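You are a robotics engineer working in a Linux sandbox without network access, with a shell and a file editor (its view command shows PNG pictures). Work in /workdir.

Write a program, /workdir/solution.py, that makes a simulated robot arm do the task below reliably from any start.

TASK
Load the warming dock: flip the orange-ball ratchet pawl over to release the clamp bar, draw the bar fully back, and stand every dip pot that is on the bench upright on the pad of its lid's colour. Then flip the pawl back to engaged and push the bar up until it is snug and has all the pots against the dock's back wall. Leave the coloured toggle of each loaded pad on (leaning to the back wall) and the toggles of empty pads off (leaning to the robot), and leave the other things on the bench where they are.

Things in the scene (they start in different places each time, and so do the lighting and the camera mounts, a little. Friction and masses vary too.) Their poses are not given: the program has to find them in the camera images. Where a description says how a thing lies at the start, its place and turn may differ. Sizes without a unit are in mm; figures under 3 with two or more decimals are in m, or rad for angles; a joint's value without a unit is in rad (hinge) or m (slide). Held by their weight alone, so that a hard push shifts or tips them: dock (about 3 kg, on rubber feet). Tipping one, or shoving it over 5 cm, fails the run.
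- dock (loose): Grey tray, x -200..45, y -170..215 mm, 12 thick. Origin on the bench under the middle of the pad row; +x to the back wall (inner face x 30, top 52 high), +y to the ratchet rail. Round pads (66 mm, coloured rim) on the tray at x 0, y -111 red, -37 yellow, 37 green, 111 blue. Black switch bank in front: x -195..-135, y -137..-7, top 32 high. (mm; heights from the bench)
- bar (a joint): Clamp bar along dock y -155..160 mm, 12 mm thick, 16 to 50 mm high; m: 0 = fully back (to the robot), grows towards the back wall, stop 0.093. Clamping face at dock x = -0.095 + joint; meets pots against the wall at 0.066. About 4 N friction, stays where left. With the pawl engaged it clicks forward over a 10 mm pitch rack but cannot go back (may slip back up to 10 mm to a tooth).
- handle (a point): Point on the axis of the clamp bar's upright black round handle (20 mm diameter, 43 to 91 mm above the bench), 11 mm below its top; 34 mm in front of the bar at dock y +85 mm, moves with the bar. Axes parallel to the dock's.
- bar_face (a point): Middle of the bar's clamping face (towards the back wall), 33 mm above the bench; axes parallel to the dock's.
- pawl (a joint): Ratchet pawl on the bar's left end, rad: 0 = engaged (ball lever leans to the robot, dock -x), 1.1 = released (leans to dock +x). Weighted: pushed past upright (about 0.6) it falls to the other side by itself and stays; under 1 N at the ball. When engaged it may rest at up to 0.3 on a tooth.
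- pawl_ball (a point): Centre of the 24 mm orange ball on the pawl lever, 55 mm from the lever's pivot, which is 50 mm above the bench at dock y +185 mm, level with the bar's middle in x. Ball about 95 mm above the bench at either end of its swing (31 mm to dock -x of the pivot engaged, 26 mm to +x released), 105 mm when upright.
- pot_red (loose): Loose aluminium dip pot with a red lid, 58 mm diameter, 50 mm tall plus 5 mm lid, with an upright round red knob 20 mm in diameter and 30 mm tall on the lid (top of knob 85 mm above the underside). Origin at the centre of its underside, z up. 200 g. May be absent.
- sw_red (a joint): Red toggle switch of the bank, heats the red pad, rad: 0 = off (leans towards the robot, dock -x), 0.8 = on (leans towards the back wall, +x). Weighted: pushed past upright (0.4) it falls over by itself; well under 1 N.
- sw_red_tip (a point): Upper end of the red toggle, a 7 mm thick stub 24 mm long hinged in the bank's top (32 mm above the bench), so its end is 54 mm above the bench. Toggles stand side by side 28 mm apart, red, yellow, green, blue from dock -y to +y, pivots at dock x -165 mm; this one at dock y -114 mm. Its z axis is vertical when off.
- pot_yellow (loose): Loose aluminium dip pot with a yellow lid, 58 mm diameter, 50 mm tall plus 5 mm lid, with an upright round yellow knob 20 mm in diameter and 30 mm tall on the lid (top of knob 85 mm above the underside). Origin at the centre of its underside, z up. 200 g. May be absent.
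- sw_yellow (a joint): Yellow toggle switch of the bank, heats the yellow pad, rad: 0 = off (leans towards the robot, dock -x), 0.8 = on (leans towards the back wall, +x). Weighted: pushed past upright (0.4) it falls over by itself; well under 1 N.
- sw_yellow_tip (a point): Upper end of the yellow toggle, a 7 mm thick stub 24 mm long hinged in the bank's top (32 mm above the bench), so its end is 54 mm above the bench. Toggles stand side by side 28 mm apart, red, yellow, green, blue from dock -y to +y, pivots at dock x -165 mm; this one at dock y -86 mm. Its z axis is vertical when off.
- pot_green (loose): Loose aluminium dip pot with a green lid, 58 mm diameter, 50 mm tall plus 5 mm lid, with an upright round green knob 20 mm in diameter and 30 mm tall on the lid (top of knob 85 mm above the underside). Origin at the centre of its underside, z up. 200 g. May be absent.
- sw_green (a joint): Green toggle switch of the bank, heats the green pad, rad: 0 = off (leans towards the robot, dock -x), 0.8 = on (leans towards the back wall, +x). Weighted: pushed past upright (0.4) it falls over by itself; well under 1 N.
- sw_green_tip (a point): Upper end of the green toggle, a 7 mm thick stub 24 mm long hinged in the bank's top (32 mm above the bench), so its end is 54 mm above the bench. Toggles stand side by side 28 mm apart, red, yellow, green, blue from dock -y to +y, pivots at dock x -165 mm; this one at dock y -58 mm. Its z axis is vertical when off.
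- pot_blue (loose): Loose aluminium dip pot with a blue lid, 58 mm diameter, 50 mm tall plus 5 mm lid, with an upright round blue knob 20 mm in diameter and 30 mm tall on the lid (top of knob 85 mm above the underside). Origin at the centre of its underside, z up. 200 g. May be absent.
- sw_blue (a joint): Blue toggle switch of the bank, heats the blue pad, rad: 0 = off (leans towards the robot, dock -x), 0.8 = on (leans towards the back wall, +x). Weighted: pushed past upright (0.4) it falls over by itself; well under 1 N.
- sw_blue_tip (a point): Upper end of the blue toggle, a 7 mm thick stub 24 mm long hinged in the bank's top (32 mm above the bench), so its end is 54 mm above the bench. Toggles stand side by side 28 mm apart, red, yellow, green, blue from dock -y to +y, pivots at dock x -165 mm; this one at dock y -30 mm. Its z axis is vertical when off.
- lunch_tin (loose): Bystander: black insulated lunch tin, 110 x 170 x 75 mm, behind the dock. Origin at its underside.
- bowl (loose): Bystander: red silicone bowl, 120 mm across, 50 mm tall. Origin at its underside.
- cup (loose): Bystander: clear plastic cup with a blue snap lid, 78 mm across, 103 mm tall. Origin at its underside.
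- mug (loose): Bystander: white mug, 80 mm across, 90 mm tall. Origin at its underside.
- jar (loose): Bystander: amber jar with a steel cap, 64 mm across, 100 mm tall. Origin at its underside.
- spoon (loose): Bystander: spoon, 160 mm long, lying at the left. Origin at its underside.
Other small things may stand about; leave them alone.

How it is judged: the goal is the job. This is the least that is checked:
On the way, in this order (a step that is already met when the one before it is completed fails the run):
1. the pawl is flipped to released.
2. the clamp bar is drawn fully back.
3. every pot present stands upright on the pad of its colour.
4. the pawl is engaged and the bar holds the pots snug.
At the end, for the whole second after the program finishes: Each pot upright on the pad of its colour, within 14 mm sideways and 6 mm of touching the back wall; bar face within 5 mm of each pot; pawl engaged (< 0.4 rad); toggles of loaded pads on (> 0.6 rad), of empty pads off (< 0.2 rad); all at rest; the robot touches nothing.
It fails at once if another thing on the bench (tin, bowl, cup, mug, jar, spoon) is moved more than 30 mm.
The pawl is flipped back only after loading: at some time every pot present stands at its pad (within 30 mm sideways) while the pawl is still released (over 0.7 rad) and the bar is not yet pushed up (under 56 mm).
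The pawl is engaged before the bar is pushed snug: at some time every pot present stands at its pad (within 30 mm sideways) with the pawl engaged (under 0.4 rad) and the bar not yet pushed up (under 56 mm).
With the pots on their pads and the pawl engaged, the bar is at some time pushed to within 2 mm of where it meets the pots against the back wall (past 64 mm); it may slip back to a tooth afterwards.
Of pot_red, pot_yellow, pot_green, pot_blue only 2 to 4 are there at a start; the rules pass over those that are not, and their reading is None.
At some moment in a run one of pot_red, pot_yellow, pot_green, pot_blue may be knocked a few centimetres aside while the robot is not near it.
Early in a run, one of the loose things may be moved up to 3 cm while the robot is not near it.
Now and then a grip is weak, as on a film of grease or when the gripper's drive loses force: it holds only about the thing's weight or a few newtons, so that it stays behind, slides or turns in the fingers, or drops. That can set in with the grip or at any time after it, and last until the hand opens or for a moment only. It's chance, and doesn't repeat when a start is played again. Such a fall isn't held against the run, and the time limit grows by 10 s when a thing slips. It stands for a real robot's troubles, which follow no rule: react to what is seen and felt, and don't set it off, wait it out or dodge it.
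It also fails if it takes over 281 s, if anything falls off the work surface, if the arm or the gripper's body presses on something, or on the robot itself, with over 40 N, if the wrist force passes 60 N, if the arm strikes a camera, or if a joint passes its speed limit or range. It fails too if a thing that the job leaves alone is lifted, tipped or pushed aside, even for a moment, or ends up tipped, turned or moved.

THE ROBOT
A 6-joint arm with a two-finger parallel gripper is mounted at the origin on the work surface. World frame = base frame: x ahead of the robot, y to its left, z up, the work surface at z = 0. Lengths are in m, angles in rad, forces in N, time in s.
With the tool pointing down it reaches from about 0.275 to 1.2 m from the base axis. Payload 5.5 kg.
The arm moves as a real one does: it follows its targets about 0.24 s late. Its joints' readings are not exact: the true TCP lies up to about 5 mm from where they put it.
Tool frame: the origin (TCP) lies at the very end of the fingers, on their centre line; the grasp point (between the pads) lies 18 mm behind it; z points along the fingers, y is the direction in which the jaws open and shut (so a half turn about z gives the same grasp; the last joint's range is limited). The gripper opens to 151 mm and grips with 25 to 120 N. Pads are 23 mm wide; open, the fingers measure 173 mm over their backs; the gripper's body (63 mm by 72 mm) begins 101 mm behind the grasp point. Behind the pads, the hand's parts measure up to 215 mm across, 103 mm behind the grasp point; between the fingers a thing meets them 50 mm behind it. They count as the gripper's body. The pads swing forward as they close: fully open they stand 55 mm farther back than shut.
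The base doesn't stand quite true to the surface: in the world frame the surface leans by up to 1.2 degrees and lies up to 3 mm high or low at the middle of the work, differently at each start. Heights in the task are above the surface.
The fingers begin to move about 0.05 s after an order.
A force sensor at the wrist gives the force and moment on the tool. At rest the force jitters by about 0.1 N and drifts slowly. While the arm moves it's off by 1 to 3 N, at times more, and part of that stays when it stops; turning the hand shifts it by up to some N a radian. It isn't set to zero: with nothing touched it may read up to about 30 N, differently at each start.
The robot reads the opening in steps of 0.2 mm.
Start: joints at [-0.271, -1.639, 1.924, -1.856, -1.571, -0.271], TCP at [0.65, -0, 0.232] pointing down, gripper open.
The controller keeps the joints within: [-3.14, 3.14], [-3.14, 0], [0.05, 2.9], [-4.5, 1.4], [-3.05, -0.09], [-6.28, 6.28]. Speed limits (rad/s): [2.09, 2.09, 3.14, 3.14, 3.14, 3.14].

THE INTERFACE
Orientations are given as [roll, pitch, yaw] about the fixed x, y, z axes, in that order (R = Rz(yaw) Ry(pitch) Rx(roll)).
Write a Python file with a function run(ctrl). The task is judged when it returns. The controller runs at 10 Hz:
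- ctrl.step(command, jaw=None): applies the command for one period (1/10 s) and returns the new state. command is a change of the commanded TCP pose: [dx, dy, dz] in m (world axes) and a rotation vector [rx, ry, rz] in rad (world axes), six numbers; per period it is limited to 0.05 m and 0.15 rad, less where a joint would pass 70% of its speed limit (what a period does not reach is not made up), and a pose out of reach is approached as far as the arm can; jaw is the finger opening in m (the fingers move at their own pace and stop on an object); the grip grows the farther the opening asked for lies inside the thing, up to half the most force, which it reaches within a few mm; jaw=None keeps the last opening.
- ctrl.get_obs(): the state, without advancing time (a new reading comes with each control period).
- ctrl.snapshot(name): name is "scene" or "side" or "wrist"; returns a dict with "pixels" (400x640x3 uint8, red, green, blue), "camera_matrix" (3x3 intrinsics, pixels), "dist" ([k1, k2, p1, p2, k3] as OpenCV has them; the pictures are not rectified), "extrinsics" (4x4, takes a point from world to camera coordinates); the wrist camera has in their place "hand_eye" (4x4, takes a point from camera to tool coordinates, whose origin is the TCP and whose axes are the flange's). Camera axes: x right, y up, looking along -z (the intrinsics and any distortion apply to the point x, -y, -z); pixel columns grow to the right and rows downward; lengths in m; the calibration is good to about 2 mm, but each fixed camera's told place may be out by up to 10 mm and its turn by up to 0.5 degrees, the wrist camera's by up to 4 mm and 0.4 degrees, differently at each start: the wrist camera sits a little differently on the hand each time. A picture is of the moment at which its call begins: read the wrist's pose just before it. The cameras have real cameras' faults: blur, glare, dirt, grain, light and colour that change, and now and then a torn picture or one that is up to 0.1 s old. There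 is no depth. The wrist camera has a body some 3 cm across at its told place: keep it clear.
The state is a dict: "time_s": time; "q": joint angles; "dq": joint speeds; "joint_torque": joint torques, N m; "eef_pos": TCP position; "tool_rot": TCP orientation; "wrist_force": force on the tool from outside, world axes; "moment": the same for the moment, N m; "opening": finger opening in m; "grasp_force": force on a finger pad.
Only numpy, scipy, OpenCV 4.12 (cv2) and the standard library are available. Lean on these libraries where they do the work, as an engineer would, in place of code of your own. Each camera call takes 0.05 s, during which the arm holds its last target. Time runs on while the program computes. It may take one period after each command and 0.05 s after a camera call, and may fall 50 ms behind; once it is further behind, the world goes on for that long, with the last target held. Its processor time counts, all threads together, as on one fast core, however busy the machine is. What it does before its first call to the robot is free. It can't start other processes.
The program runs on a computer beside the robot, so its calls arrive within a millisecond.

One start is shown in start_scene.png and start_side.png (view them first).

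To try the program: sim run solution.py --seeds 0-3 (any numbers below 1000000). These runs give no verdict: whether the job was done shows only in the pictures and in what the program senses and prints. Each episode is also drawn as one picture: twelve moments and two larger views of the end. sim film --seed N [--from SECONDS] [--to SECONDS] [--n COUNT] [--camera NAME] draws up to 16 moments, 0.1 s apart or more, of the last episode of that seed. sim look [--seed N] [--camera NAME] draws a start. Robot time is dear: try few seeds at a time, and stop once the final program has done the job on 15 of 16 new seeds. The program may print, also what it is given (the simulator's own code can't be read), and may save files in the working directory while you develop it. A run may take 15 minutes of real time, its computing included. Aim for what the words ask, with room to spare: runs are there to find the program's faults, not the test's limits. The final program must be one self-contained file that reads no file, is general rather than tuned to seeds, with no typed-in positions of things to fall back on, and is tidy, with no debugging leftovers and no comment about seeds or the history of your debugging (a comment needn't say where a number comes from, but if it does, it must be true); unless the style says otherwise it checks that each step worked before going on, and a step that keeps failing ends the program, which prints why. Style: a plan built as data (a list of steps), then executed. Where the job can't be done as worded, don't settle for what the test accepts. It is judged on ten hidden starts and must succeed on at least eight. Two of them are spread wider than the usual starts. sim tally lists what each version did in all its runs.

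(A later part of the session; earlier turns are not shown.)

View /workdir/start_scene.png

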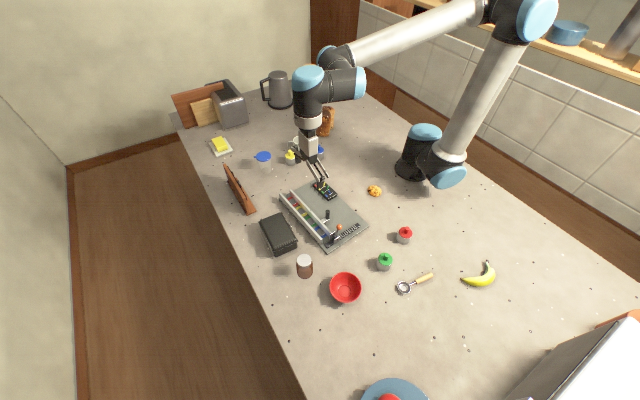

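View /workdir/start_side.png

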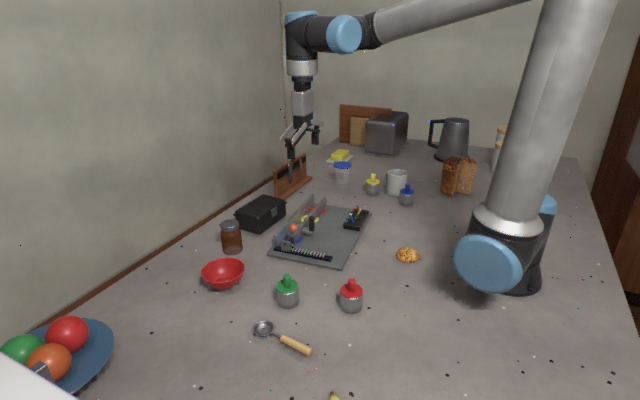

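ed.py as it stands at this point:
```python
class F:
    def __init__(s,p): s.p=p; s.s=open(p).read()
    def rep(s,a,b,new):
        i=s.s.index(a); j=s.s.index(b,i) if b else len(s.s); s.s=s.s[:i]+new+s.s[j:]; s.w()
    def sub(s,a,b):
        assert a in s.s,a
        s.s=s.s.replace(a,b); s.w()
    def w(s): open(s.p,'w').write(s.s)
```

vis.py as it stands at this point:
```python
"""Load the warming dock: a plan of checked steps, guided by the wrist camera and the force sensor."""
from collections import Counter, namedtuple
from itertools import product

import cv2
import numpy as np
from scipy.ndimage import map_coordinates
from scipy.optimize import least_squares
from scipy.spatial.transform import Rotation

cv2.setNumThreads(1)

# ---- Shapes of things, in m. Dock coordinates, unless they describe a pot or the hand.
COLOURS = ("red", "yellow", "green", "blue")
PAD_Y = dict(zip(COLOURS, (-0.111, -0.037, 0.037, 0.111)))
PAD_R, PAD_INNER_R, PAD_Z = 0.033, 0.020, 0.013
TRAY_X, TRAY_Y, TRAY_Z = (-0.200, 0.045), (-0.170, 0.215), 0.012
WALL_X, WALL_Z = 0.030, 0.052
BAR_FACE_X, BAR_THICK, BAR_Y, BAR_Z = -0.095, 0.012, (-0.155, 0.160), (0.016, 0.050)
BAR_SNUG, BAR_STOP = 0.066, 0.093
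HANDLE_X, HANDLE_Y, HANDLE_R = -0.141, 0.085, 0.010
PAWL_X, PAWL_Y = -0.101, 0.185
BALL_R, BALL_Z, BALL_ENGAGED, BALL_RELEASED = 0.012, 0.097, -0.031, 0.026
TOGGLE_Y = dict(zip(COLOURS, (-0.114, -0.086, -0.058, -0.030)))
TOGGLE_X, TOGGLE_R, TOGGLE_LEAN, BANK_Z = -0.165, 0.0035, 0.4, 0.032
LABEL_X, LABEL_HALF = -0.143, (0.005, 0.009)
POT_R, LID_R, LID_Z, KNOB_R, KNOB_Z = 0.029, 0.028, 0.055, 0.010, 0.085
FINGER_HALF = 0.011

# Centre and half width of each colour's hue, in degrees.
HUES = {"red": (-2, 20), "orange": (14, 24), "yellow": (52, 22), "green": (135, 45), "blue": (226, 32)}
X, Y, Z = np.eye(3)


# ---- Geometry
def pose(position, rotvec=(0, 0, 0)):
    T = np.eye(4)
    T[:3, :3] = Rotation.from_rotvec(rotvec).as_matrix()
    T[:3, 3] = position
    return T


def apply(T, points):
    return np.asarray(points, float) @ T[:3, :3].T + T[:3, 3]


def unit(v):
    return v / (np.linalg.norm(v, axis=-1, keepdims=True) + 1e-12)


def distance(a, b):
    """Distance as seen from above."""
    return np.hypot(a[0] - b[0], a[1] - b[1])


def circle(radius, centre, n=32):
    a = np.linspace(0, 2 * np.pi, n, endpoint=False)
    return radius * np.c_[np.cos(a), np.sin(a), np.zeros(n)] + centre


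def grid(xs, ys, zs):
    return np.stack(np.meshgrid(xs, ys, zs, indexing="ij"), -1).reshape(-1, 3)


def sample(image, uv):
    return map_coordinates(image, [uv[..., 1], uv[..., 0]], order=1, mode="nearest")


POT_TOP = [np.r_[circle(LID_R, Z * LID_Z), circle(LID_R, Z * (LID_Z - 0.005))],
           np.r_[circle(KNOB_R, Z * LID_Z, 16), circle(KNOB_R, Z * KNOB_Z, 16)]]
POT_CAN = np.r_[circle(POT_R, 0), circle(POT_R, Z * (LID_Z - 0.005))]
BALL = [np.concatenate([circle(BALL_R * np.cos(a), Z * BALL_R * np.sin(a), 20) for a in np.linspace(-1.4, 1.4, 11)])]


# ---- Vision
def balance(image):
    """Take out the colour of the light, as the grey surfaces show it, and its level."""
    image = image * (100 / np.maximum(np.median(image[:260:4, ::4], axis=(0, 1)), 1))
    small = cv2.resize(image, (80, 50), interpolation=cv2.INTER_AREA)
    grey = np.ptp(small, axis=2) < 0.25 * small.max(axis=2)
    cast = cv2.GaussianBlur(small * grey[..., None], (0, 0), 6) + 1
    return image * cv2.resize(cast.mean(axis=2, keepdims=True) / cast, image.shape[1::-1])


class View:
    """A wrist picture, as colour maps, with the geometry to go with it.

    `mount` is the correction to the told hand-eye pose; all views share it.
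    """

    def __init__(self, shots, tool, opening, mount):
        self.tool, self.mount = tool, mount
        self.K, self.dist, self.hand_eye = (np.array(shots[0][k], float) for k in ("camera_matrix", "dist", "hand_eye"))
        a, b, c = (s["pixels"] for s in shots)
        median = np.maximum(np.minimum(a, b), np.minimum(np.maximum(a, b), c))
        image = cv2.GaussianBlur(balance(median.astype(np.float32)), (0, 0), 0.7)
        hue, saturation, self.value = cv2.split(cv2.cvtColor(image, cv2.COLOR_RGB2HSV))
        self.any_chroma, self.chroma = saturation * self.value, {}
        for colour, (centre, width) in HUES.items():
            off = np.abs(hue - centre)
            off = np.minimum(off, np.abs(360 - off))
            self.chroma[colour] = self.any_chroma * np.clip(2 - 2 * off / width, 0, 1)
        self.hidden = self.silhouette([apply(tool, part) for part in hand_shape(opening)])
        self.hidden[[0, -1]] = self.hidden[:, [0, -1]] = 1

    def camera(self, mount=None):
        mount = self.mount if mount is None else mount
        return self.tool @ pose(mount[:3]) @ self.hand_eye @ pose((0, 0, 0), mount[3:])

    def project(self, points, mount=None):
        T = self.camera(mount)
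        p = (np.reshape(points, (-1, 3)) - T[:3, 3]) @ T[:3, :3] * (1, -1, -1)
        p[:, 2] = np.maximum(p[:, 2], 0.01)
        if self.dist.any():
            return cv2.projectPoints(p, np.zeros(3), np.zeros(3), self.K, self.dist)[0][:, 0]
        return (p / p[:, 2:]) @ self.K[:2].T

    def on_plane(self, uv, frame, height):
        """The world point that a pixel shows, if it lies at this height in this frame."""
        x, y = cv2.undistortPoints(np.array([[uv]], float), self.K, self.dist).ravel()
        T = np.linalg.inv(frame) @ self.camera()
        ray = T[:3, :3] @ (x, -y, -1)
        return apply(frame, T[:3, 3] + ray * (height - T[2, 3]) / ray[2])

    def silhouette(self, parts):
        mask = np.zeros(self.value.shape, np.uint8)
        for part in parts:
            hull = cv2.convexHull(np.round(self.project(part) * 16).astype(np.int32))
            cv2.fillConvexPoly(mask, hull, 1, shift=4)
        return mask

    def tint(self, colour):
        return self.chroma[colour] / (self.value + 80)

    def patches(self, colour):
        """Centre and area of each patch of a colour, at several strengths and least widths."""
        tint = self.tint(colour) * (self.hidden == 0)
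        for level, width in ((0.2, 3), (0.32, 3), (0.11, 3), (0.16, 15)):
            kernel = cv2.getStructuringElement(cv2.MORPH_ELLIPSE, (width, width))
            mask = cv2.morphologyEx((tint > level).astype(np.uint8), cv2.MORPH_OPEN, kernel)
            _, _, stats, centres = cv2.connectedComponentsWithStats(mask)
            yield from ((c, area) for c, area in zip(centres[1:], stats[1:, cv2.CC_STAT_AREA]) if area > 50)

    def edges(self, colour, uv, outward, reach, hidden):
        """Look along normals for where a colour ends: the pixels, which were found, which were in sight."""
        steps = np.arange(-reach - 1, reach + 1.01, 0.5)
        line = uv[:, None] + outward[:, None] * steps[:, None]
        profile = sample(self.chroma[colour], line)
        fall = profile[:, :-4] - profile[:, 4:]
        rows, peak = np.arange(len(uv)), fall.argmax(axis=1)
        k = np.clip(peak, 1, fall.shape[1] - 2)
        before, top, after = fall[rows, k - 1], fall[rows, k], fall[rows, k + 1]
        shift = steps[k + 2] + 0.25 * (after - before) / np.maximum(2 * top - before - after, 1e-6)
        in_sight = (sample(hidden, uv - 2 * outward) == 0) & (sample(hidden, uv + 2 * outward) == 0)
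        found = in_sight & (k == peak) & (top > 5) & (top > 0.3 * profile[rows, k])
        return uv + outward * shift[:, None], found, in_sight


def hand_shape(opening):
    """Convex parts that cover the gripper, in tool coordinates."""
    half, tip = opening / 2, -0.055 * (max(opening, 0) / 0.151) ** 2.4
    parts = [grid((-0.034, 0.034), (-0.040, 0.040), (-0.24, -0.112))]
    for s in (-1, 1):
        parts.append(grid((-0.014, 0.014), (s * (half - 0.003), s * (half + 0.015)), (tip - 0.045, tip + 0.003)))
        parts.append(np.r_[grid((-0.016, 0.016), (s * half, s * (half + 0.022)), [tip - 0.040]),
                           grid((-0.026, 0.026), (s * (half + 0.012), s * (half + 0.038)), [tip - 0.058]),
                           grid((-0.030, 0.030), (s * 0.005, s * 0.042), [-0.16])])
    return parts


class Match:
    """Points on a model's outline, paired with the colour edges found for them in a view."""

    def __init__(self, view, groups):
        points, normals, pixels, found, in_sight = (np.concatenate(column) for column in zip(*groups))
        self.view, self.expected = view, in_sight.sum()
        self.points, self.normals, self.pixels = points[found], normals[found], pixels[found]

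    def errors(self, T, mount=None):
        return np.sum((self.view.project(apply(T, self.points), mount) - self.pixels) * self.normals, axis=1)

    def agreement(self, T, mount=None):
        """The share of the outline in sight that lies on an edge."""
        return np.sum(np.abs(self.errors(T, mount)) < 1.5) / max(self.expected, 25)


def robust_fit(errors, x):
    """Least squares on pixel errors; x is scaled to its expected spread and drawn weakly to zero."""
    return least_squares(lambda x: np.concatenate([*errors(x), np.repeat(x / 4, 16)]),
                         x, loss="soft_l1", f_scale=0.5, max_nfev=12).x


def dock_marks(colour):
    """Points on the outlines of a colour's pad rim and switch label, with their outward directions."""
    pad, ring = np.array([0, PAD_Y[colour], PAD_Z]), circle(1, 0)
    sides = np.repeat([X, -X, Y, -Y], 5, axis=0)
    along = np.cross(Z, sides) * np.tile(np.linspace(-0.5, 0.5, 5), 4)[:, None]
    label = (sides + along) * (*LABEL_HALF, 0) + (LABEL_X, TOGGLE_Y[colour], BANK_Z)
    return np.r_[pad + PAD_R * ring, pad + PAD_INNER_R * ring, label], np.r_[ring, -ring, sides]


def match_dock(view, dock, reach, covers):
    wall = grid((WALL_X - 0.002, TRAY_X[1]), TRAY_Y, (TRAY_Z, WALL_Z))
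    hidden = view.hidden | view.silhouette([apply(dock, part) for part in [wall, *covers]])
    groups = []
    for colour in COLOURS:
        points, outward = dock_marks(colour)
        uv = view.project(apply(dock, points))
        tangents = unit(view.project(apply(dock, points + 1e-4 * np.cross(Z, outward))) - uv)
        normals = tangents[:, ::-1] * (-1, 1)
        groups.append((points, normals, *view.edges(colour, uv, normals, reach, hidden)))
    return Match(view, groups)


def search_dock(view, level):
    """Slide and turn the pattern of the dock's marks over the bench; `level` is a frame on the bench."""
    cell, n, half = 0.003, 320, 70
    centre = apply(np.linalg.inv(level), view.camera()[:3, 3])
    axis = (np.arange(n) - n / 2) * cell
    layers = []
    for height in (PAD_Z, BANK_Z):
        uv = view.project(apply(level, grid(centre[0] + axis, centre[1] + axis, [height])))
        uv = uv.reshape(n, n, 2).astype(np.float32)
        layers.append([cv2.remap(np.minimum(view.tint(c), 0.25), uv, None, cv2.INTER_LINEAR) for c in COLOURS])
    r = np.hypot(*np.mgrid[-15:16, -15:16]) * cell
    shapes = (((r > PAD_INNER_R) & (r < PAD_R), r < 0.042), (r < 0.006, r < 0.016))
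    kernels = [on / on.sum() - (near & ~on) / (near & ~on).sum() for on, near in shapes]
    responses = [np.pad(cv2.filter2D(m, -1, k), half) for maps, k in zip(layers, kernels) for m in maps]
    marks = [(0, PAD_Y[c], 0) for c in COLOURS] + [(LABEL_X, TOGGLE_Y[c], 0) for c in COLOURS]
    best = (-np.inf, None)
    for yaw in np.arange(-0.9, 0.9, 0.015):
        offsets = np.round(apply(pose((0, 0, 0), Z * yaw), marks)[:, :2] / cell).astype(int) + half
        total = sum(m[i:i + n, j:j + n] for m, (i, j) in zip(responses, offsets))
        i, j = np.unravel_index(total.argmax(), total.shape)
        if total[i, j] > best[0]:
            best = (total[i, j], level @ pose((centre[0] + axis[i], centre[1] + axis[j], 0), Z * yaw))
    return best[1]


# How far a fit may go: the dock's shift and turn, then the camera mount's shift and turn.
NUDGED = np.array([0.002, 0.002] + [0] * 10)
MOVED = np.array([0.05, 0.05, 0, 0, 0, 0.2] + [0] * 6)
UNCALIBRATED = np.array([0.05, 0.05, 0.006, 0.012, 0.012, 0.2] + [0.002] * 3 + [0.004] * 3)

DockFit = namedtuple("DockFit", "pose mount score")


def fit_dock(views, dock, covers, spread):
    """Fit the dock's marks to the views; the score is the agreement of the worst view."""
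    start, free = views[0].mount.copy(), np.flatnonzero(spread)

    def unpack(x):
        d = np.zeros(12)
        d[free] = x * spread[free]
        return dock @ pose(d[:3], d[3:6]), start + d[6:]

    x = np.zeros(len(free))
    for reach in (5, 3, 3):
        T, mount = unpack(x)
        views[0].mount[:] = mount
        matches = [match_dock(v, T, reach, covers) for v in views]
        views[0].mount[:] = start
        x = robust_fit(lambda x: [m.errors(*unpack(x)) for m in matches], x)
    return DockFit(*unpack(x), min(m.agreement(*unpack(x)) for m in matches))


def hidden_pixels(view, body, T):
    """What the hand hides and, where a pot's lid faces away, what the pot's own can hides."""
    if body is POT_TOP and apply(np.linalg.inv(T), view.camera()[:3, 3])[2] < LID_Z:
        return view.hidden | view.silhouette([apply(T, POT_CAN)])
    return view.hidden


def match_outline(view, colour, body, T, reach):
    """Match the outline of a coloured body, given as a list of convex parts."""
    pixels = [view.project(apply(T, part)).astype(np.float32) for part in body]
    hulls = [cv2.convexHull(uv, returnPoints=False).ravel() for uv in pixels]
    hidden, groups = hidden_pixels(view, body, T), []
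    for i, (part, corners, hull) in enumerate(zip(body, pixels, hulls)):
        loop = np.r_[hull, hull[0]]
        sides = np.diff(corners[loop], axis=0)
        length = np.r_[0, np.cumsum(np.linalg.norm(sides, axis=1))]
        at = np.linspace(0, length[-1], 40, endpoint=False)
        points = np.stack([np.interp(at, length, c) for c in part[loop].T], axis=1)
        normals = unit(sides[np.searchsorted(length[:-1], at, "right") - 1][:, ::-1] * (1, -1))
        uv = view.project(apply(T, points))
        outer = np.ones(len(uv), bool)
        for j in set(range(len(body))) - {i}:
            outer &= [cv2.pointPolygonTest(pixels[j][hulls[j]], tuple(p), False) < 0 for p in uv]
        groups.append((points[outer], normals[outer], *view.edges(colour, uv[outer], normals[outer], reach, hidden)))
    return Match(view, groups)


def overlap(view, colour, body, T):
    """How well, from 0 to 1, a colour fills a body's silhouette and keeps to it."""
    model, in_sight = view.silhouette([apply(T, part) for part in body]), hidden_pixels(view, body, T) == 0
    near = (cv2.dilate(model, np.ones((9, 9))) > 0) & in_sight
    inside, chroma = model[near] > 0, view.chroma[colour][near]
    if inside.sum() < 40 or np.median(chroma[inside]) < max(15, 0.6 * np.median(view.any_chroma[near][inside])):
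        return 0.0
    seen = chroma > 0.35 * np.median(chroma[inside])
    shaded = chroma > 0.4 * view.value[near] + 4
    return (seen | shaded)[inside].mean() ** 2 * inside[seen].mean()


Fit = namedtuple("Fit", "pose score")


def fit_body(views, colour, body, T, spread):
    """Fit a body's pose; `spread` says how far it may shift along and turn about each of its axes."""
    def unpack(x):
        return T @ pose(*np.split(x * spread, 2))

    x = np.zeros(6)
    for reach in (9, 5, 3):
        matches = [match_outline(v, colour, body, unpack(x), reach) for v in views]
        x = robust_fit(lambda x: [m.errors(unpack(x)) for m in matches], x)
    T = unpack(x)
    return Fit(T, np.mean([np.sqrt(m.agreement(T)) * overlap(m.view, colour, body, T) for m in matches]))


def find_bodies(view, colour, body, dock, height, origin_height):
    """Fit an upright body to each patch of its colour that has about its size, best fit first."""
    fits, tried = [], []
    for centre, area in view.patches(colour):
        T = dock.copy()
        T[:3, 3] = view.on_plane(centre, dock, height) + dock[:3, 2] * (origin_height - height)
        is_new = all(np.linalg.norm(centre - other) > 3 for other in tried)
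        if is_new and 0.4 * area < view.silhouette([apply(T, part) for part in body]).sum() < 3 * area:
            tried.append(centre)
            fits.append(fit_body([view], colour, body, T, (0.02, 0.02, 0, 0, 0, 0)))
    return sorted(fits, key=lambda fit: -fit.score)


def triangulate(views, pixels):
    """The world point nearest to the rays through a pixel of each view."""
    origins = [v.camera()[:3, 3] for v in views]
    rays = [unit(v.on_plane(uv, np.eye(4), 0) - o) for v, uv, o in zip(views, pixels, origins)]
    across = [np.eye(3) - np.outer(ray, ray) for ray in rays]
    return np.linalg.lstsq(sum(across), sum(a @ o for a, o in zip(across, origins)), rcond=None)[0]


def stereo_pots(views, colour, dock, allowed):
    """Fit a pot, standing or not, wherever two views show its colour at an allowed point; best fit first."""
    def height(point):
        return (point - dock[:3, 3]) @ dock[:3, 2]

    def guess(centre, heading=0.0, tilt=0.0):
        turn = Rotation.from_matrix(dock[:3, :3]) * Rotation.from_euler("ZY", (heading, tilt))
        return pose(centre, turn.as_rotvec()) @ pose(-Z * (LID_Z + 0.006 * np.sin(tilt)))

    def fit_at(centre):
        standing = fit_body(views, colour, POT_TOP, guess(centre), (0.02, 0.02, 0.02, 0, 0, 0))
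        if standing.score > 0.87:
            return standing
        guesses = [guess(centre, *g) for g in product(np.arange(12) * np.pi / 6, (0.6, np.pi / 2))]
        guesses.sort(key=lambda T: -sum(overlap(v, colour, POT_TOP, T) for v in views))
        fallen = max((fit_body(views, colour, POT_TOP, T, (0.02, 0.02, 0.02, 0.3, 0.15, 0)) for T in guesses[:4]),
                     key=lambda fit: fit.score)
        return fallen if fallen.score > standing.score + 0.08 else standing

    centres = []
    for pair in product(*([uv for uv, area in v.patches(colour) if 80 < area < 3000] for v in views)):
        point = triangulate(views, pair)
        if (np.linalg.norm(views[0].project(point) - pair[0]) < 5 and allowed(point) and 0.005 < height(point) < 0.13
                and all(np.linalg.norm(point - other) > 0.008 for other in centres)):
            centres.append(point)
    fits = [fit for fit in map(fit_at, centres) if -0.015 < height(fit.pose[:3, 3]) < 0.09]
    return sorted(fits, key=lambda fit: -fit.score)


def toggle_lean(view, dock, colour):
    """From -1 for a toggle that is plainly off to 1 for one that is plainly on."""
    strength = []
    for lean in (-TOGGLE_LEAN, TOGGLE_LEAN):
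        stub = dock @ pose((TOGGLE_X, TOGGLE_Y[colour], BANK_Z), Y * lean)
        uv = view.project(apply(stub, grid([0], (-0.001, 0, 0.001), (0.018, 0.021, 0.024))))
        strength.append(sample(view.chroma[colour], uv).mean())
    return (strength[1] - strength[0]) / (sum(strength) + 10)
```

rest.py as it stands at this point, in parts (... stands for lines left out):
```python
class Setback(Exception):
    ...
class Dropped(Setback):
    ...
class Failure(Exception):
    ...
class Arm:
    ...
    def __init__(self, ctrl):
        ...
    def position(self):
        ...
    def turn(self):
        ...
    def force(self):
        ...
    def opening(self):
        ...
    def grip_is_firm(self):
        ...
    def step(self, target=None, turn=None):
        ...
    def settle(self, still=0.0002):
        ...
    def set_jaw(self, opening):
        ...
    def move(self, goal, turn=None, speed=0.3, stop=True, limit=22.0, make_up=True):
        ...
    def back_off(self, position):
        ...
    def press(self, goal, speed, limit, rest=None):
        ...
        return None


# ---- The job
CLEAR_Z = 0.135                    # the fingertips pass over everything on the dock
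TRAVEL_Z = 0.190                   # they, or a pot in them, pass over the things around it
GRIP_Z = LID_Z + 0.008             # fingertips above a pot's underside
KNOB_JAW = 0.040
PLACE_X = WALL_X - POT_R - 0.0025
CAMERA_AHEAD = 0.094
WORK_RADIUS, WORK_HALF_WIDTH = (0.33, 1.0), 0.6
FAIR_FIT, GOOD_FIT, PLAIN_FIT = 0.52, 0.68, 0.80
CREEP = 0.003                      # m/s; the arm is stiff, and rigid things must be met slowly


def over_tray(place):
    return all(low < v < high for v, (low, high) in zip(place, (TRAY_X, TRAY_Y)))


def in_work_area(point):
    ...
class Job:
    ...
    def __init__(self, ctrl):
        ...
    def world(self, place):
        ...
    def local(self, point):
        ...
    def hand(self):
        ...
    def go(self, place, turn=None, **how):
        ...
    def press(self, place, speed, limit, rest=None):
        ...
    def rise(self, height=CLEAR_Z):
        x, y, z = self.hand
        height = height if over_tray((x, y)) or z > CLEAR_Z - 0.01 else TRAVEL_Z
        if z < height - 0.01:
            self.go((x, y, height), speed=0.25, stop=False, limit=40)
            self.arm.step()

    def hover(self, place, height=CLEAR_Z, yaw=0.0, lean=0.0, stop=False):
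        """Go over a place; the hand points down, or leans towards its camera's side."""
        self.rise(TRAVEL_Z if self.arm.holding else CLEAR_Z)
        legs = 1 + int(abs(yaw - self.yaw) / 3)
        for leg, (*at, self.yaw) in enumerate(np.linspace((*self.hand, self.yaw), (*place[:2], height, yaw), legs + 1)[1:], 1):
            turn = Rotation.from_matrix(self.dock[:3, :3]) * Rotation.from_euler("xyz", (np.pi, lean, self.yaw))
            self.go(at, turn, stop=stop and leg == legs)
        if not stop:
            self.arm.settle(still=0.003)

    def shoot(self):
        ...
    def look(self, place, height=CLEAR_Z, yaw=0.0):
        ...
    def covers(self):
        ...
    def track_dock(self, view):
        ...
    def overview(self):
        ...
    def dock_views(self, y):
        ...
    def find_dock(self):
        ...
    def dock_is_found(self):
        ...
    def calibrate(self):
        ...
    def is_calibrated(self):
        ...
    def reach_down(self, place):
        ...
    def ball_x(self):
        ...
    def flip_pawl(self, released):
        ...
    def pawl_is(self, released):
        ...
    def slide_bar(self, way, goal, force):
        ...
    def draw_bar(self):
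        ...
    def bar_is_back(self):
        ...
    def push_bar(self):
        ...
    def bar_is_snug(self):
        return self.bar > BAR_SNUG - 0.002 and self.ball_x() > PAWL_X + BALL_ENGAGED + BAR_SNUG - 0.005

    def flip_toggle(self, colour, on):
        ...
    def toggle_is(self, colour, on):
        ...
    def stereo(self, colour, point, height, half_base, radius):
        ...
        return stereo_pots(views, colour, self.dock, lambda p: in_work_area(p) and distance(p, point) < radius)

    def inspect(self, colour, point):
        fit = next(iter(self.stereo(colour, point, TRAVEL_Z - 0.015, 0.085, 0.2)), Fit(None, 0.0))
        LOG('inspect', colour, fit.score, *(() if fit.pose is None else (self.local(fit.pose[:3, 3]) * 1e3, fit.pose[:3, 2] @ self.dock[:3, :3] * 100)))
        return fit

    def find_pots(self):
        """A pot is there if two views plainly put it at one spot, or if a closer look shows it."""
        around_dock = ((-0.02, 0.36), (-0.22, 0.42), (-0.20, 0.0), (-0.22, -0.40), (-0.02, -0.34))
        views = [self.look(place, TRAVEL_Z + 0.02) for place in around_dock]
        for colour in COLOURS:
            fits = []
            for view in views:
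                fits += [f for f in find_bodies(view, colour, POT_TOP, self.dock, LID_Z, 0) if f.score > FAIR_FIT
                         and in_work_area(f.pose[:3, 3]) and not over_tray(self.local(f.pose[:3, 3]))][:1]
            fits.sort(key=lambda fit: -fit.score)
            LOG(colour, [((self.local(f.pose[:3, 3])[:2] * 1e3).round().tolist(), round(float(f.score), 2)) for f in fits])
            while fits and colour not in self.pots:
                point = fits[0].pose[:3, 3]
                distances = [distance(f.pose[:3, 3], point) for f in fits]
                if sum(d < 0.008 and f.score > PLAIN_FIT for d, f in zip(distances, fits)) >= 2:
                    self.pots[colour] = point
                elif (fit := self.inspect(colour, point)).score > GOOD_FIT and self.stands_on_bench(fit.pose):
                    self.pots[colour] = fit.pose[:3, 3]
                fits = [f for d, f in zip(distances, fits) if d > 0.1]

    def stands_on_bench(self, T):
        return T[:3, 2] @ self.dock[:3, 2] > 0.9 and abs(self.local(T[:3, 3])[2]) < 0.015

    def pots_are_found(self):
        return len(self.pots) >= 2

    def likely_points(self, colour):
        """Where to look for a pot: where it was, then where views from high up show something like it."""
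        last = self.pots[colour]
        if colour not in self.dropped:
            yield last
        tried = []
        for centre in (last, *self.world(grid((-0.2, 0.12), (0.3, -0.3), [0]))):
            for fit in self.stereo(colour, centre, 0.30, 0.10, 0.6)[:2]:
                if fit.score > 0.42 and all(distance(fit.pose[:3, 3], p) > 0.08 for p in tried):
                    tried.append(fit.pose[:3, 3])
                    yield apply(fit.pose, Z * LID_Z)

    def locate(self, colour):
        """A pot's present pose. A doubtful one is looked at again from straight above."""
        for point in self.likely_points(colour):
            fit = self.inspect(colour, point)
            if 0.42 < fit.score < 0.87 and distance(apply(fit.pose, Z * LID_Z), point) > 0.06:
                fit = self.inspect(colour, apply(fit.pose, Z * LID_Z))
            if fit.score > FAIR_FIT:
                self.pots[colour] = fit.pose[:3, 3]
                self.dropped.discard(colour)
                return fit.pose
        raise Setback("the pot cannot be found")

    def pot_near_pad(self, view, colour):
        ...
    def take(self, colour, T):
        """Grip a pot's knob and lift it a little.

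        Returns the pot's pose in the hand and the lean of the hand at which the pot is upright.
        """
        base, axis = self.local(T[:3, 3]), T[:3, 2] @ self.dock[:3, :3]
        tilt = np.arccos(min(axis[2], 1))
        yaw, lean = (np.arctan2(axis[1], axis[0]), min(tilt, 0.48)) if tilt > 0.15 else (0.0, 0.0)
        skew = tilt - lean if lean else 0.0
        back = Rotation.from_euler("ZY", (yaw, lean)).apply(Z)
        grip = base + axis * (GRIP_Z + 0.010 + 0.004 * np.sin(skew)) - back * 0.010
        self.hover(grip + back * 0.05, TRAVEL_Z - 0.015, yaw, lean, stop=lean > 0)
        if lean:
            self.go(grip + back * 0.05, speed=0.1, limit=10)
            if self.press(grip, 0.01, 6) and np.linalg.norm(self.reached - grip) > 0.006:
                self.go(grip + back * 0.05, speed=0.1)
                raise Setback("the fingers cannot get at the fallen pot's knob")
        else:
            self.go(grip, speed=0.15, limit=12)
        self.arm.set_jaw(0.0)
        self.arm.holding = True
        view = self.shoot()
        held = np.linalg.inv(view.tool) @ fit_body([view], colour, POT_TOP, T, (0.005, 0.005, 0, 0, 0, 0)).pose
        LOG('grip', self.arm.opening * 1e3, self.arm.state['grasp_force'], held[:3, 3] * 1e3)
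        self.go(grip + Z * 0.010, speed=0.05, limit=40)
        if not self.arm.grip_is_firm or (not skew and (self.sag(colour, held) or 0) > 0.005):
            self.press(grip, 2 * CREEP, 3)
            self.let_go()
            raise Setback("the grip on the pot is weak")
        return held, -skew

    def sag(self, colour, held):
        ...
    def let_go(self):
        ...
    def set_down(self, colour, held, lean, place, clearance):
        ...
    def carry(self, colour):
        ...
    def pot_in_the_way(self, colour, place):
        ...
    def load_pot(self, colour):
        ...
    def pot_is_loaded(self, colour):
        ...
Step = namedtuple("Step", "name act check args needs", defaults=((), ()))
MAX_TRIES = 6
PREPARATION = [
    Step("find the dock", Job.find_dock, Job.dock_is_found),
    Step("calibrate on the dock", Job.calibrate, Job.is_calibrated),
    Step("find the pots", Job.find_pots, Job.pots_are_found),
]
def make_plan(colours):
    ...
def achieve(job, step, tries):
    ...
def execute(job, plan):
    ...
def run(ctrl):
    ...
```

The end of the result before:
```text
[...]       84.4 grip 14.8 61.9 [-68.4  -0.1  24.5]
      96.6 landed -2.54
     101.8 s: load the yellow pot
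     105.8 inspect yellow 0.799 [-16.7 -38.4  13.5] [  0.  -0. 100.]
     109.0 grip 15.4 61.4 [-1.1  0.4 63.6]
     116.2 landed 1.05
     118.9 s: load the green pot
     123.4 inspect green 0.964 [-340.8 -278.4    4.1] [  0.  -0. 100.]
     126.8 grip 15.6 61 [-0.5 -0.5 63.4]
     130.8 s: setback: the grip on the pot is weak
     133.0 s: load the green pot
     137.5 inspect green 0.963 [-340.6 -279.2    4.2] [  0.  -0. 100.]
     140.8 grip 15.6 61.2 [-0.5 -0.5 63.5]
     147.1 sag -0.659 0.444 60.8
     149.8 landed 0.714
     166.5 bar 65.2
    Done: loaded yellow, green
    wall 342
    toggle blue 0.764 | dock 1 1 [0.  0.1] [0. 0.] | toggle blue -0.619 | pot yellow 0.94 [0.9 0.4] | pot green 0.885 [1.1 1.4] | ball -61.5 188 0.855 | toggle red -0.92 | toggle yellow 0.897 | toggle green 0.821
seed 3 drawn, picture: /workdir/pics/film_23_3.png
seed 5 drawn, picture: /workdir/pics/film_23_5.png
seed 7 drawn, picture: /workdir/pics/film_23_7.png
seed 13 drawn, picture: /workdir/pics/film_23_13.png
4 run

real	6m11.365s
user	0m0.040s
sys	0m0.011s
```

```bash
cd /workdir; python3 - <<'E'
from ed import F
v=F('vis.py')
v.sub("def guess(centre, heading=0.0, tilt=0.0):","def guess(centre, heading=0.0, tilt=0.0, up_the_knob=0.0):")
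v.sub("(LID_Z + 0.006 * np.sin(tilt))","(LID_Z + up_the_knob)")
v.sub("        guesses = [guess(centre, *g) for g in product(np.arange(12) * np.pi / 6, (0.6, np.pi / 2))]\n",
"        guesses = [guess(centre, heading, *lie) for heading in np.arange(12) * np.pi / 6\n                   for lie in ((0.6, 0.003), (np.pi / 2, 0.006), (np.pi / 2, 0.018))]\n")
r=F('rest.py')
r.sub("KNOB_JAW = 0.040","KNOB_JAW = 0.032                   # the open fingers are no wider than the pot")
r.sub('''        held = np.linalg.inv(view.tool) @ fit_body([view], colour, POT_TOP, T, (0.005, 0.005, 0, 0, 0, 0)).pose
''','''        if not skew:
            T = fit_body([view], colour, POT_TOP, T, (0.005, 0.005, 0, 0, 0, 0)).pose
        held = np.linalg.inv(view.tool) @ T
''')
r.rep("        legs = 1 +","        if not stop:",'''        goal = np.array([*place[:2], height])
        if abs(yaw - self.yaw) > 3:    # in two halves, so that the wrist does not wind itself up
            self.go((self.hand + goal) / 2, self.turn_to((self.yaw + yaw) / 2, lean), stop=False)
        self.go(goal, self.turn_to(yaw, lean), stop=stop)
''')
r.sub("    def hover(",'''    def turn_to(self, yaw, lean):
        self.yaw = yaw
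        return Rotation.from_matrix(self.dock[:3, :3]) * Rotation.from_euler("xyz", (np.pi, lean, yaw))

    def hover(''')
r.sub("FAIR_FIT, GOOD_FIT, PLAIN_FIT = 0.52, 0.68, 0.80\n","")
v.sub('Fit = namedtuple("Fit", "pose score")\n','Fit = namedtuple("Fit", "pose score")\nFAINT_FIT, FAIR_FIT, GOOD_FIT, PLAIN_FIT = 0.42, 0.52, 0.68, 0.85\n')
v.sub("standing.score > 0.87","standing.score > PLAIN_FIT")
r.sub("fit.score > 0.42","fit.score > FAINT_FIT"); r.sub("0.42 < fit.score < 0.87","FAINT_FIT < fit.score < PLAIN_FIT")
r.rep("    def find_pots","    def pots_are_found",'''    def find_pots(self):
        around_dock = ((-0.02, 0.36), (-0.22, 0.42), (-0.20, 0.0), (-0.22, -0.40), (-0.02, -0.34))
        views = [self.look(place, TRAVEL_Z + 0.02) for place in around_dock]
        for colour in COLOURS:
            fits = []
            for view in views:
                fits += [f for f in find_bodies(view, colour, POT_TOP, self.dock, LID_Z, 0) if f.score > FAINT_FIT
                         and in_work_area(f.pose[:3, 3]) and not over_tray(self.local(f.pose[:3, 3]))][:1]
            fits.sort(key=lambda fit: -fit.score)
            LOG(colour, [((self.local(f.pose[:3, 3])[:2] * 1e3).round().tolist(), round(float(f.score), 2)) for f in fits])
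            while fits and colour not in self.pots:
                point = fits[0].pose[:3, 3]
                if self.is_pot(colour, point, [f.score for f in fits if distance(f.pose[:3, 3], point) < 0.008]):
                    self.pots[colour] = point
                fits = [f for f in fits if distance(f.pose[:3, 3], point) > 0.1]

    def is_pot(self, colour, point, scores):
        """A pot is there if two views plainly put it at one spot, or if a closer look shows it."""
        if sum(score > PLAIN_FIT for score in scores) >= 2:
            return True
        fit = self.inspect(colour, point)
        return (fit.score > (FAIR_FIT if len(scores) >= 2 else GOOD_FIT)
                and fit.pose[:3, 2] @ self.dock[:3, 2] > 0.9 and abs(self.local(fit.pose[:3, 3])[2]) < 0.015)

''')
r.sub("self.bar > BAR_SNUG - 0.002 ","self.bar > BAR_SNUG - 0.0025 ")
E
OMP_NUM_THREADS=1 python3 t4.py | grep -E "\->"; cat vis.py rest.py | grep -v "^ *LOG(" > solution.py; cat vis.py rest.py devtail.py > dev.py; python3 -c "import solution"; awk 'length>120' solution.py; wc -l solution.py; sed -n '/^# ---- The job/,$p' solution.py | sed -n '/moving the pots/,$p'
```

```text
   yellow 0.445 [-356.6  -58.4  -60.3] [  0.  -0. 100.] -> ('0.00', [-347.0, -87.0, -14.0], [0.0, -0.0, 1.0]) 1.1
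   red 0.751 [ -28.2 -212.9   34.2] [ -8.7 -99.4  -6.2] -> ('0.77', [-29.0, -213.0, 34.0], [-0.08, -1.0, -0.06]) 2.2
   green 0.724 [ 3.1 42.  42.5] [-21.  -97.5  -7.1] -> ('0.64', [2.0, 41.0, 33.0], [-0.2, -0.98, 0.07]) 1.8
   green 0.852 [-20.3  38.2  12.9] [  0.  -0. 100.] -> ('0.86', [-20.0, 38.0, 13.0], [0.0, -0.0, 1.0]) 1.2
   red 0 -> 0.1
   yellow 0.923 [ -47.5 -228.6   32.7] [  1.7 100.   -2.3] -> ('0.92', [-47.0, -229.0, 33.0], [0.02, 1.0, -0.02]) 2.6
   yellow 0.856 [-15.  -39.   13.8] [  0.  -0. 100.] -> ('0.86', [-15.0, -39.0, 14.0], [0.0, -0.0, 1.0]) 0.6
   yellow 0.89 [-71.9 261.3  28.5] [ 5.5 99.8 -2.2] -> ('0.89', [-72.0, 261.0, 28.0], [0.06, 1.0, -0.02]) 0.6
   yellow 0.799 [-16.7 -38.4  13.5] [  0.  -0. 100.] -> ('0.80', [-17.0, -38.0, 13.0], [0.0, -0.0, 1.0]) 0.6
   red 0.843 [ -33.5 -217.2   39.8] [  3.2 -99.6  -8.7] -> ('0.84', [-33.0, -217.0, 40.0], [0.03, -1.0, -0.09]) 0.5
   red 0.834 [ -37.5 -109.5   14.4] [ -0.  -0. 100.] -> ('0.83', [-38.0, -109.0, 14.0], [-0.0, -0.0, 1.0]) 0.9
   yellow 0.907 [-363.2  260.3   -0.6] -> ('0.84', [-363.0, 260.0, -1.0], [-0.0, -0.0, 1.0]) 0.5
        fits = [fit_body([view], colour, POT_TOP, self.dock @ pose((0, PAD_Y[colour], PAD_Z)), (0.02, 0.02, 0, 0, 0, 0))]
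967 solution.py
    # -- moving the pots
    def take(self, colour, T):
        """Grip a pot's knob and lift it a little.

        Returns the pot's pose in the hand and the lean of the hand at which the pot is upright.
        """
        base, axis = self.local(T[:3, 3]), T[:3, 2] @ self.dock[:3, :3]
        tilt = np.arccos(min(axis[2], 1))
        yaw, lean = (np.arctan2(axis[1], axis[0]), min(tilt, 0.48)) if tilt > 0.15 else (0.0, 0.0)
        skew = tilt - lean if lean else 0.0
        back = Rotation.from_euler("ZY", (yaw, lean)).apply(Z)
        grip = base + axis * (GRIP_Z + 0.010 + 0.004 * np.sin(skew)) - back * 0.010
        self.hover(grip + back * 0.05, TRAVEL_Z - 0.015, yaw, lean, stop=lean > 0)
        if lean:
            self.go(grip + back * 0.05, speed=0.1, limit=10)
            if self.press(grip, 0.01, 6) and np.linalg.norm(self.reached - grip) > 0.006:
                self.go(grip + back * 0.05, speed=0.1)
                raise Setback("the fingers cannot get at the fallen pot's knob")
        else:
            self.go(grip, speed=0.15, limit=12)
        self.arm.set_jaw(0.0)
        self.arm.holding = True
        view = self.shoot()
        if not skew:
            T = fit_body([view], colour, POT_TOP, T, (0.005, 0.005, 0, 0, 0, 0)).pose
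        held = np.linalg.inv(view.tool) @ T
        self.go(grip + Z * 0.010, speed=0.05, limit=40)
        if not self.arm.grip_is_firm or (not skew and (self.sag(colour, held) or 0) > 0.005):
            self.press(grip, 2 * CREEP, 3)
            self.let_go()
            raise Setback("the grip on the pot is weak")
        return held, -skew

    def sag(self, colour, held):
        """How far a pot has slid down in the fingers, or None if that cannot be seen."""
        view = self.shoot()
        expected = view.tool @ held
        fit = fit_body([view], colour, POT_TOP, expected, (0, 0.002, 0.02, 0, 0, 0))
        return max(expected[2, 3] - fit.pose[2, 3], 0) if fit.score > 0.35 else None

    def let_go(self):
        self.arm.holding = False
        self.arm.set_jaw(KNOB_JAW)

    def set_down(self, colour, held, lean, place, clearance):
        """Stand the held pot at a place, coming down `clearance` short of it in x."""
        goal = place - self.arm.target_turn.apply(held[:3, 3]) @ self.dock[:3, :3] if lean else place + Z * GRIP_Z
        self.go(goal + (-clearance, 0, 0.028), speed=0.15)
        sag = None if lean else self.sag(colour, held)
        self.go(goal + Z * (0.025 if sag is None else sag + 0.007), speed=0.06)
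        self.press(goal - Z * 0.008, 2 * CREEP, 3)
        self.let_go()

    def carry(self, colour):
        """Bring a pot to its pad. If another pot is in the way, put it back and return the other's colour."""
        self.arm.jaw = KNOB_JAW
        T = self.locate(colour)
        source = self.local(T[:3, 3])
        self.placed.discard(colour)
        try:
            held, lean = self.take(colour, T)
            self.rise(TRAVEL_Z)
            if not self.arm.grip_is_firm and not self.yaw:
                self.set_down(colour, held, lean, source, 0)
                raise Setback("the grip on the pot went weak")
            # A fallen pot is stood up clear of the wall, the hand leaning away from the robot, camera on top.
            place = np.array([PLACE_X - (0.015 if lean else 0), PAD_Y[colour], PAD_Z])
            self.hover(place - X * 0.010, TRAVEL_Z, np.copysign(np.pi, self.yaw) if lean else 0.0, lean, stop=True)
            other = None if lean else self.pot_in_the_way(colour, place)
            if other is None:
                self.set_down(colour, held, lean, place, 0.010)
                if not lean:
                    self.placed.add(colour)
            else:
                self.hover(self.local(T[:3, 3]), TRAVEL_Z)
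                self.set_down(colour, held, lean, self.local(T[:3, 3]), 0)
            return other
        except Dropped:
            if self.hand[2] > source[2] + GRIP_Z + 0.02:
                self.dropped.add(colour)
            raise
        finally:
            self.pots[colour] = self.world((*self.local(self.arm.position)[:2], PAD_Z))
            if self.arm.holding:
                self.press((*self.hand[:2], POT_R), 0.01, 5)
                self.let_go()
            self.rise(TRAVEL_Z if self.yaw else CLEAR_Z)

    def pot_in_the_way(self, colour, place):
        view = self.shoot()
        self.track_dock(view)
        for other, point in self.pots.items():
            if other != colour and over_tray(self.local(point)):
                at = self.pot_near_pad(view, other)
                if at is not None and np.linalg.norm(at - place) < 2 * POT_R + 0.005:
                    return other
        return None

    def load_pot(self, colour):
        other = self.carry(colour)
        if other is not None:
            self.carry(other)

    def pot_is_loaded(self, colour):
        if colour not in self.placed:
            return False
        for view in self.dock_views(PAD_Y[colour]):
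            place = self.pot_near_pad(view, colour)
            if place is not None:
                self.pots[colour] = self.world(place)
                return abs(place[1] - PAD_Y[colour]) < 0.008 and WALL_X - POT_R - place[0] < 0.005
        return False


# ---- The plan
# `act` and `check` are Job methods that both get `args`; the steps in `needs` must hold before acting.
Step = namedtuple("Step", "name act check args needs", defaults=((), ()))
MAX_TRIES = 6

PREPARATION = [
    Step("find the dock", Job.find_dock, Job.dock_is_found),
    Step("calibrate on the dock", Job.calibrate, Job.is_calibrated),
    Step("find the pots", Job.find_pots, Job.pots_are_found),
]


def make_plan(colours):
    release = Step("release the pawl", Job.flip_pawl, Job.pawl_is, (True,))
    draw = Step("draw the bar back", Job.draw_bar, Job.bar_is_back, needs=(release,))
    loads = [Step(f"load the {c} pot", Job.load_pot, Job.pot_is_loaded, (c,), (release, draw)) for c in colours]
    engage = Step("engage the pawl", Job.flip_pawl, Job.pawl_is, (False,), loads)
    clamp = Step("push the bar snug", Job.push_bar, Job.bar_is_snug, needs=(*loads, engage))
    toggles = [Step(f"switch {c} {'on' if c in colours else 'off'}", Job.flip_toggle, Job.toggle_is, (c, c in colours))
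               for c in COLOURS]
    final_state = [*loads, engage, clamp, *toggles]
    return [release, draw, *final_state, *final_state]     # the second pass mends whatever came undone


def achieve(job, step, tries):
    """Work on a step until its check passes."""
    reason = "its check fails"
    while True:
        try:
            if step.check(job, *step.args):
                return
            if tries[step.name] < MAX_TRIES:
                for need in step.needs:
                    achieve(job, need, tries)
                print(f"{job.arm.state['time_s']:6.1f} s: {step.name}")
                step.act(job, *step.args)
                reason = "its check fails"
        except Setback as setback:
            reason = str(setback)
            print(f"{job.arm.state['time_s']:6.1f} s: setback: {reason}")
        tries[step.name] += 1
        if tries[step.name] > MAX_TRIES:
            raise Failure(f"could not {step.name} in {MAX_TRIES} tries: {reason}")


def execute(job, plan):
    tries = Counter()
    for step in plan:
        achieve(job, step, tries)


def run(ctrl):
    job = Job(ctrl)
    try:
        execute(job, PREPARATION)
        execute(job, make_plan(list(job.pots)))
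    except Failure as failure:
        print(f"Stopped: {failure}")
    else:
        print(f"Done: loaded {', '.join(job.pots)}")
```

```bash
cd /workdir; python3 - <<'E'
from ed import F
v=F('vis.py'); r=F('rest.py')
v.sub("(0.02, 0.02, 0, 0, 0, 0)","SLIDING"); r.sub("(0.02, 0.02, 0, 0, 0, 0)","SLIDING")
v.sub("0.42, 0.52, 0.68, 0.85\n","0.42, 0.52, 0.68, 0.85\nSLIDING = (0.02, 0.02, 0, 0, 0, 0)     # the spread of an upright body at a known height\n")
E
cat vis.py rest.py | grep -v "^ *LOG(" > solution.py; cat vis.py rest.py devtail.py > dev.py; time sim run solution.py --seeds 100-107
```

```text
seed 100: ran (144.57 s, 3.12 s of it while the program computed)
  peaks (forces smoothed over 0.04 s; joint_speed as a share of its limit): {'wrist_N': 20.7, 'joint_speed': 0.52}
  printed:
       0.0 s: find the dock
       1.6 s: calibrate on the dock
      19.5 s: find the pots
      40.7 s: release the pawl
      47.8 s: draw the bar back
      57.7 s: load the yellow pot
      76.5 s: load the green pot
      95.3 s: load the blue pot
     113.9 s: engage the pawl
     121.0 s: push the bar snug
     130.2 s: switch red off
     136.9 s: switch blue on
    Done: loaded yellow, green, blue
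seed 101: ran (140.39 s, 5.29 s of it while the program computed)
  peaks (forces smoothed over 0.04 s; joint_speed as a share of its limit): {'wrist_N': 21.95, 'joint_speed': 0.5}
  printed:
       0.0 s: find the dock
       1.6 s: calibrate on the dock
      20.1 s: find the pots
      42.6 s: release the pawl
      49.9 s: draw the bar back
      59.8 s: load the red pot
      80.2 s: load the green pot
      98.1 s: load the blue pot
     116.5 s: engage the pawl
     123.7 s: push the bar snug
     132.8 s: switch blue on
    Done: loaded red, green, blue
seed 102: ran (144.7 s, 3.15 s of it while the program computed)
  peaks (forces smoothed over 0.04 s; joint_speed as a share of its limit): {'wrist_N': 22.85, 'joint_speed': 0.52}
  printed:
       0.0 s: find the dock
       1.6 s: calibrate on the dock
      18.6 s: find the pots
      39.3 s: release the pawl
      46.5 s: draw the bar back
      56.4 s: load the yellow pot
      75.5 s: load the green pot
      94.6 s: load the blue pot
     114.3 s: engage the pawl
     121.4 s: push the bar snug
     130.3 s: switch red off
     136.9 s: switch blue on
    Done: loaded yellow, green, blue
seed 103: ran (178.58 s, 3.53 s of it while the program computed)
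  peaks (forces smoothed over 0.04 s; joint_speed as a share of its limit): {'wrist_N': 26.67, 'joint_speed': 0.51}
  printed:
       0.0 s: find the dock
       1.6 s: calibrate on the dock
      19.7 s: find the pots
      34.8 s: release the pawl
      46.5 s: draw the bar back
      59.5 s: load the red pot
      77.3 s: load the yellow pot
      89.3 s: setback: the grip on the pot is weak
      91.4 s: load the yellow pot
     110.5 s: load the green pot
     130.2 s: load the blue pot
     148.4 s: engage the pawl
     155.5 s: push the bar snug
     164.4 s: switch red on
     171.1 s: switch blue on
    Done: loaded red, yellow, green, blue
seed 104: ran (176.57 s, 3.27 s of it while the program computed)
  peaks (forces smoothed over 0.04 s; joint_speed as a share of its limit): {'wrist_N': 21.41, 'joint_speed': 0.51}
  printed:
       0.0 s: find the dock
       1.6 s: calibrate on the dock
      19.6 s: find the pots
      35.0 s: release the pawl
      42.3 s: draw the bar back
      52.1 s: load the red pot
      62.1 s: setback: the grip on the pot is weak
      64.0 s: load the red pot
      82.7 s: load the yellow pot
      94.1 s: setback: the grip on the pot is weak
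      96.2 s: load the yellow pot
     115.2 s: load the green pot
     133.4 s: load the blue pot
     152.3 s: engage the pawl
     159.3 s: push the bar snug
     168.5 s: switch yellow on
    Done: loaded red, yellow, green, blue
seed 105: ran (132.05 s, 3.0 s of it while the program computed)
  peaks (forces smoothed over 0.04 s; joint_speed as a share of its limit): {'wrist_N': 22.99, 'joint_speed': 0.5}
  printed:
       0.0 s: find the dock
       1.6 s: calibrate on the dock
      19.3 s: find the pots
      38.2 s: release the pawl
      45.4 s: draw the bar back
      55.5 s: load the red pot
      74.9 s: load the yellow pot
      94.6 s: load the green pot
     114.0 s: engage the pawl
     121.1 s: push the bar snug
    Done: loaded red, yellow, green
seed 106: ran (171.93 s, 4.13 s of it while the program computed)
  peaks (forces smoothed over 0.04 s; joint_speed as a share of its limit): {'wrist_N': 24.61, 'joint_speed': 0.52}
  printed:
       0.0 s: find the dock
       1.6 s: calibrate on the dock
      20.1 s: find the pots
      38.5 s: release the pawl
      45.6 s: draw the bar back
      55.7 s: load the red pot
      73.5 s: load the yellow pot
      92.1 s: load the green pot
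     110.5 s: load the blue pot
     128.9 s: engage the pawl
     136.0 s: push the bar snug
     145.0 s: switch red on
     151.7 s: switch yellow on
     158.2 s: switch green on
     164.3 s: switch blue on
    Done: loaded red, yellow, green, blue
seed 107: ran (121.21 s, 3.61 s of it while the program computed)
  peaks (forces smoothed over 0.04 s; joint_speed as a share of its limit): {'wrist_N': 19.28, 'joint_speed': 0.5}
  printed:
       0.0 s: find the dock
       1.6 s: calibrate on the dock
      19.3 s: find the pots
      34.5 s: release the pawl
      41.7 s: draw the bar back
      51.7 s: load the yellow pot
      70.7 s: load the green pot
      90.6 s: engage the pawl
      97.8 s: push the bar snug
     107.0 s: switch green on
     113.5 s: switch blue off
    Done: loaded yellow, green
seed 100 drawn, picture: /workdir/pics/film_31_100.png
seed 101 drawn, picture: /workdir/pics/film_31_101.png
seed 102 drawn, picture: /workdir/pics/film_31_102.png
seed 103 drawn, picture: /workdir/pics/film_31_103.png
seed 104 drawn, picture: /workdir/pics/film_31_104.png
seed 105 drawn, picture: /workdir/pics/film_31_105.png
seed 106 drawn, picture: /workdir/pics/film_31_106.png
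seed 107 drawn, picture: /workdir/pics/film_31_107.png
8 run

real	9m44.224s
user	0m0.028s
sys	0m0.012s
```

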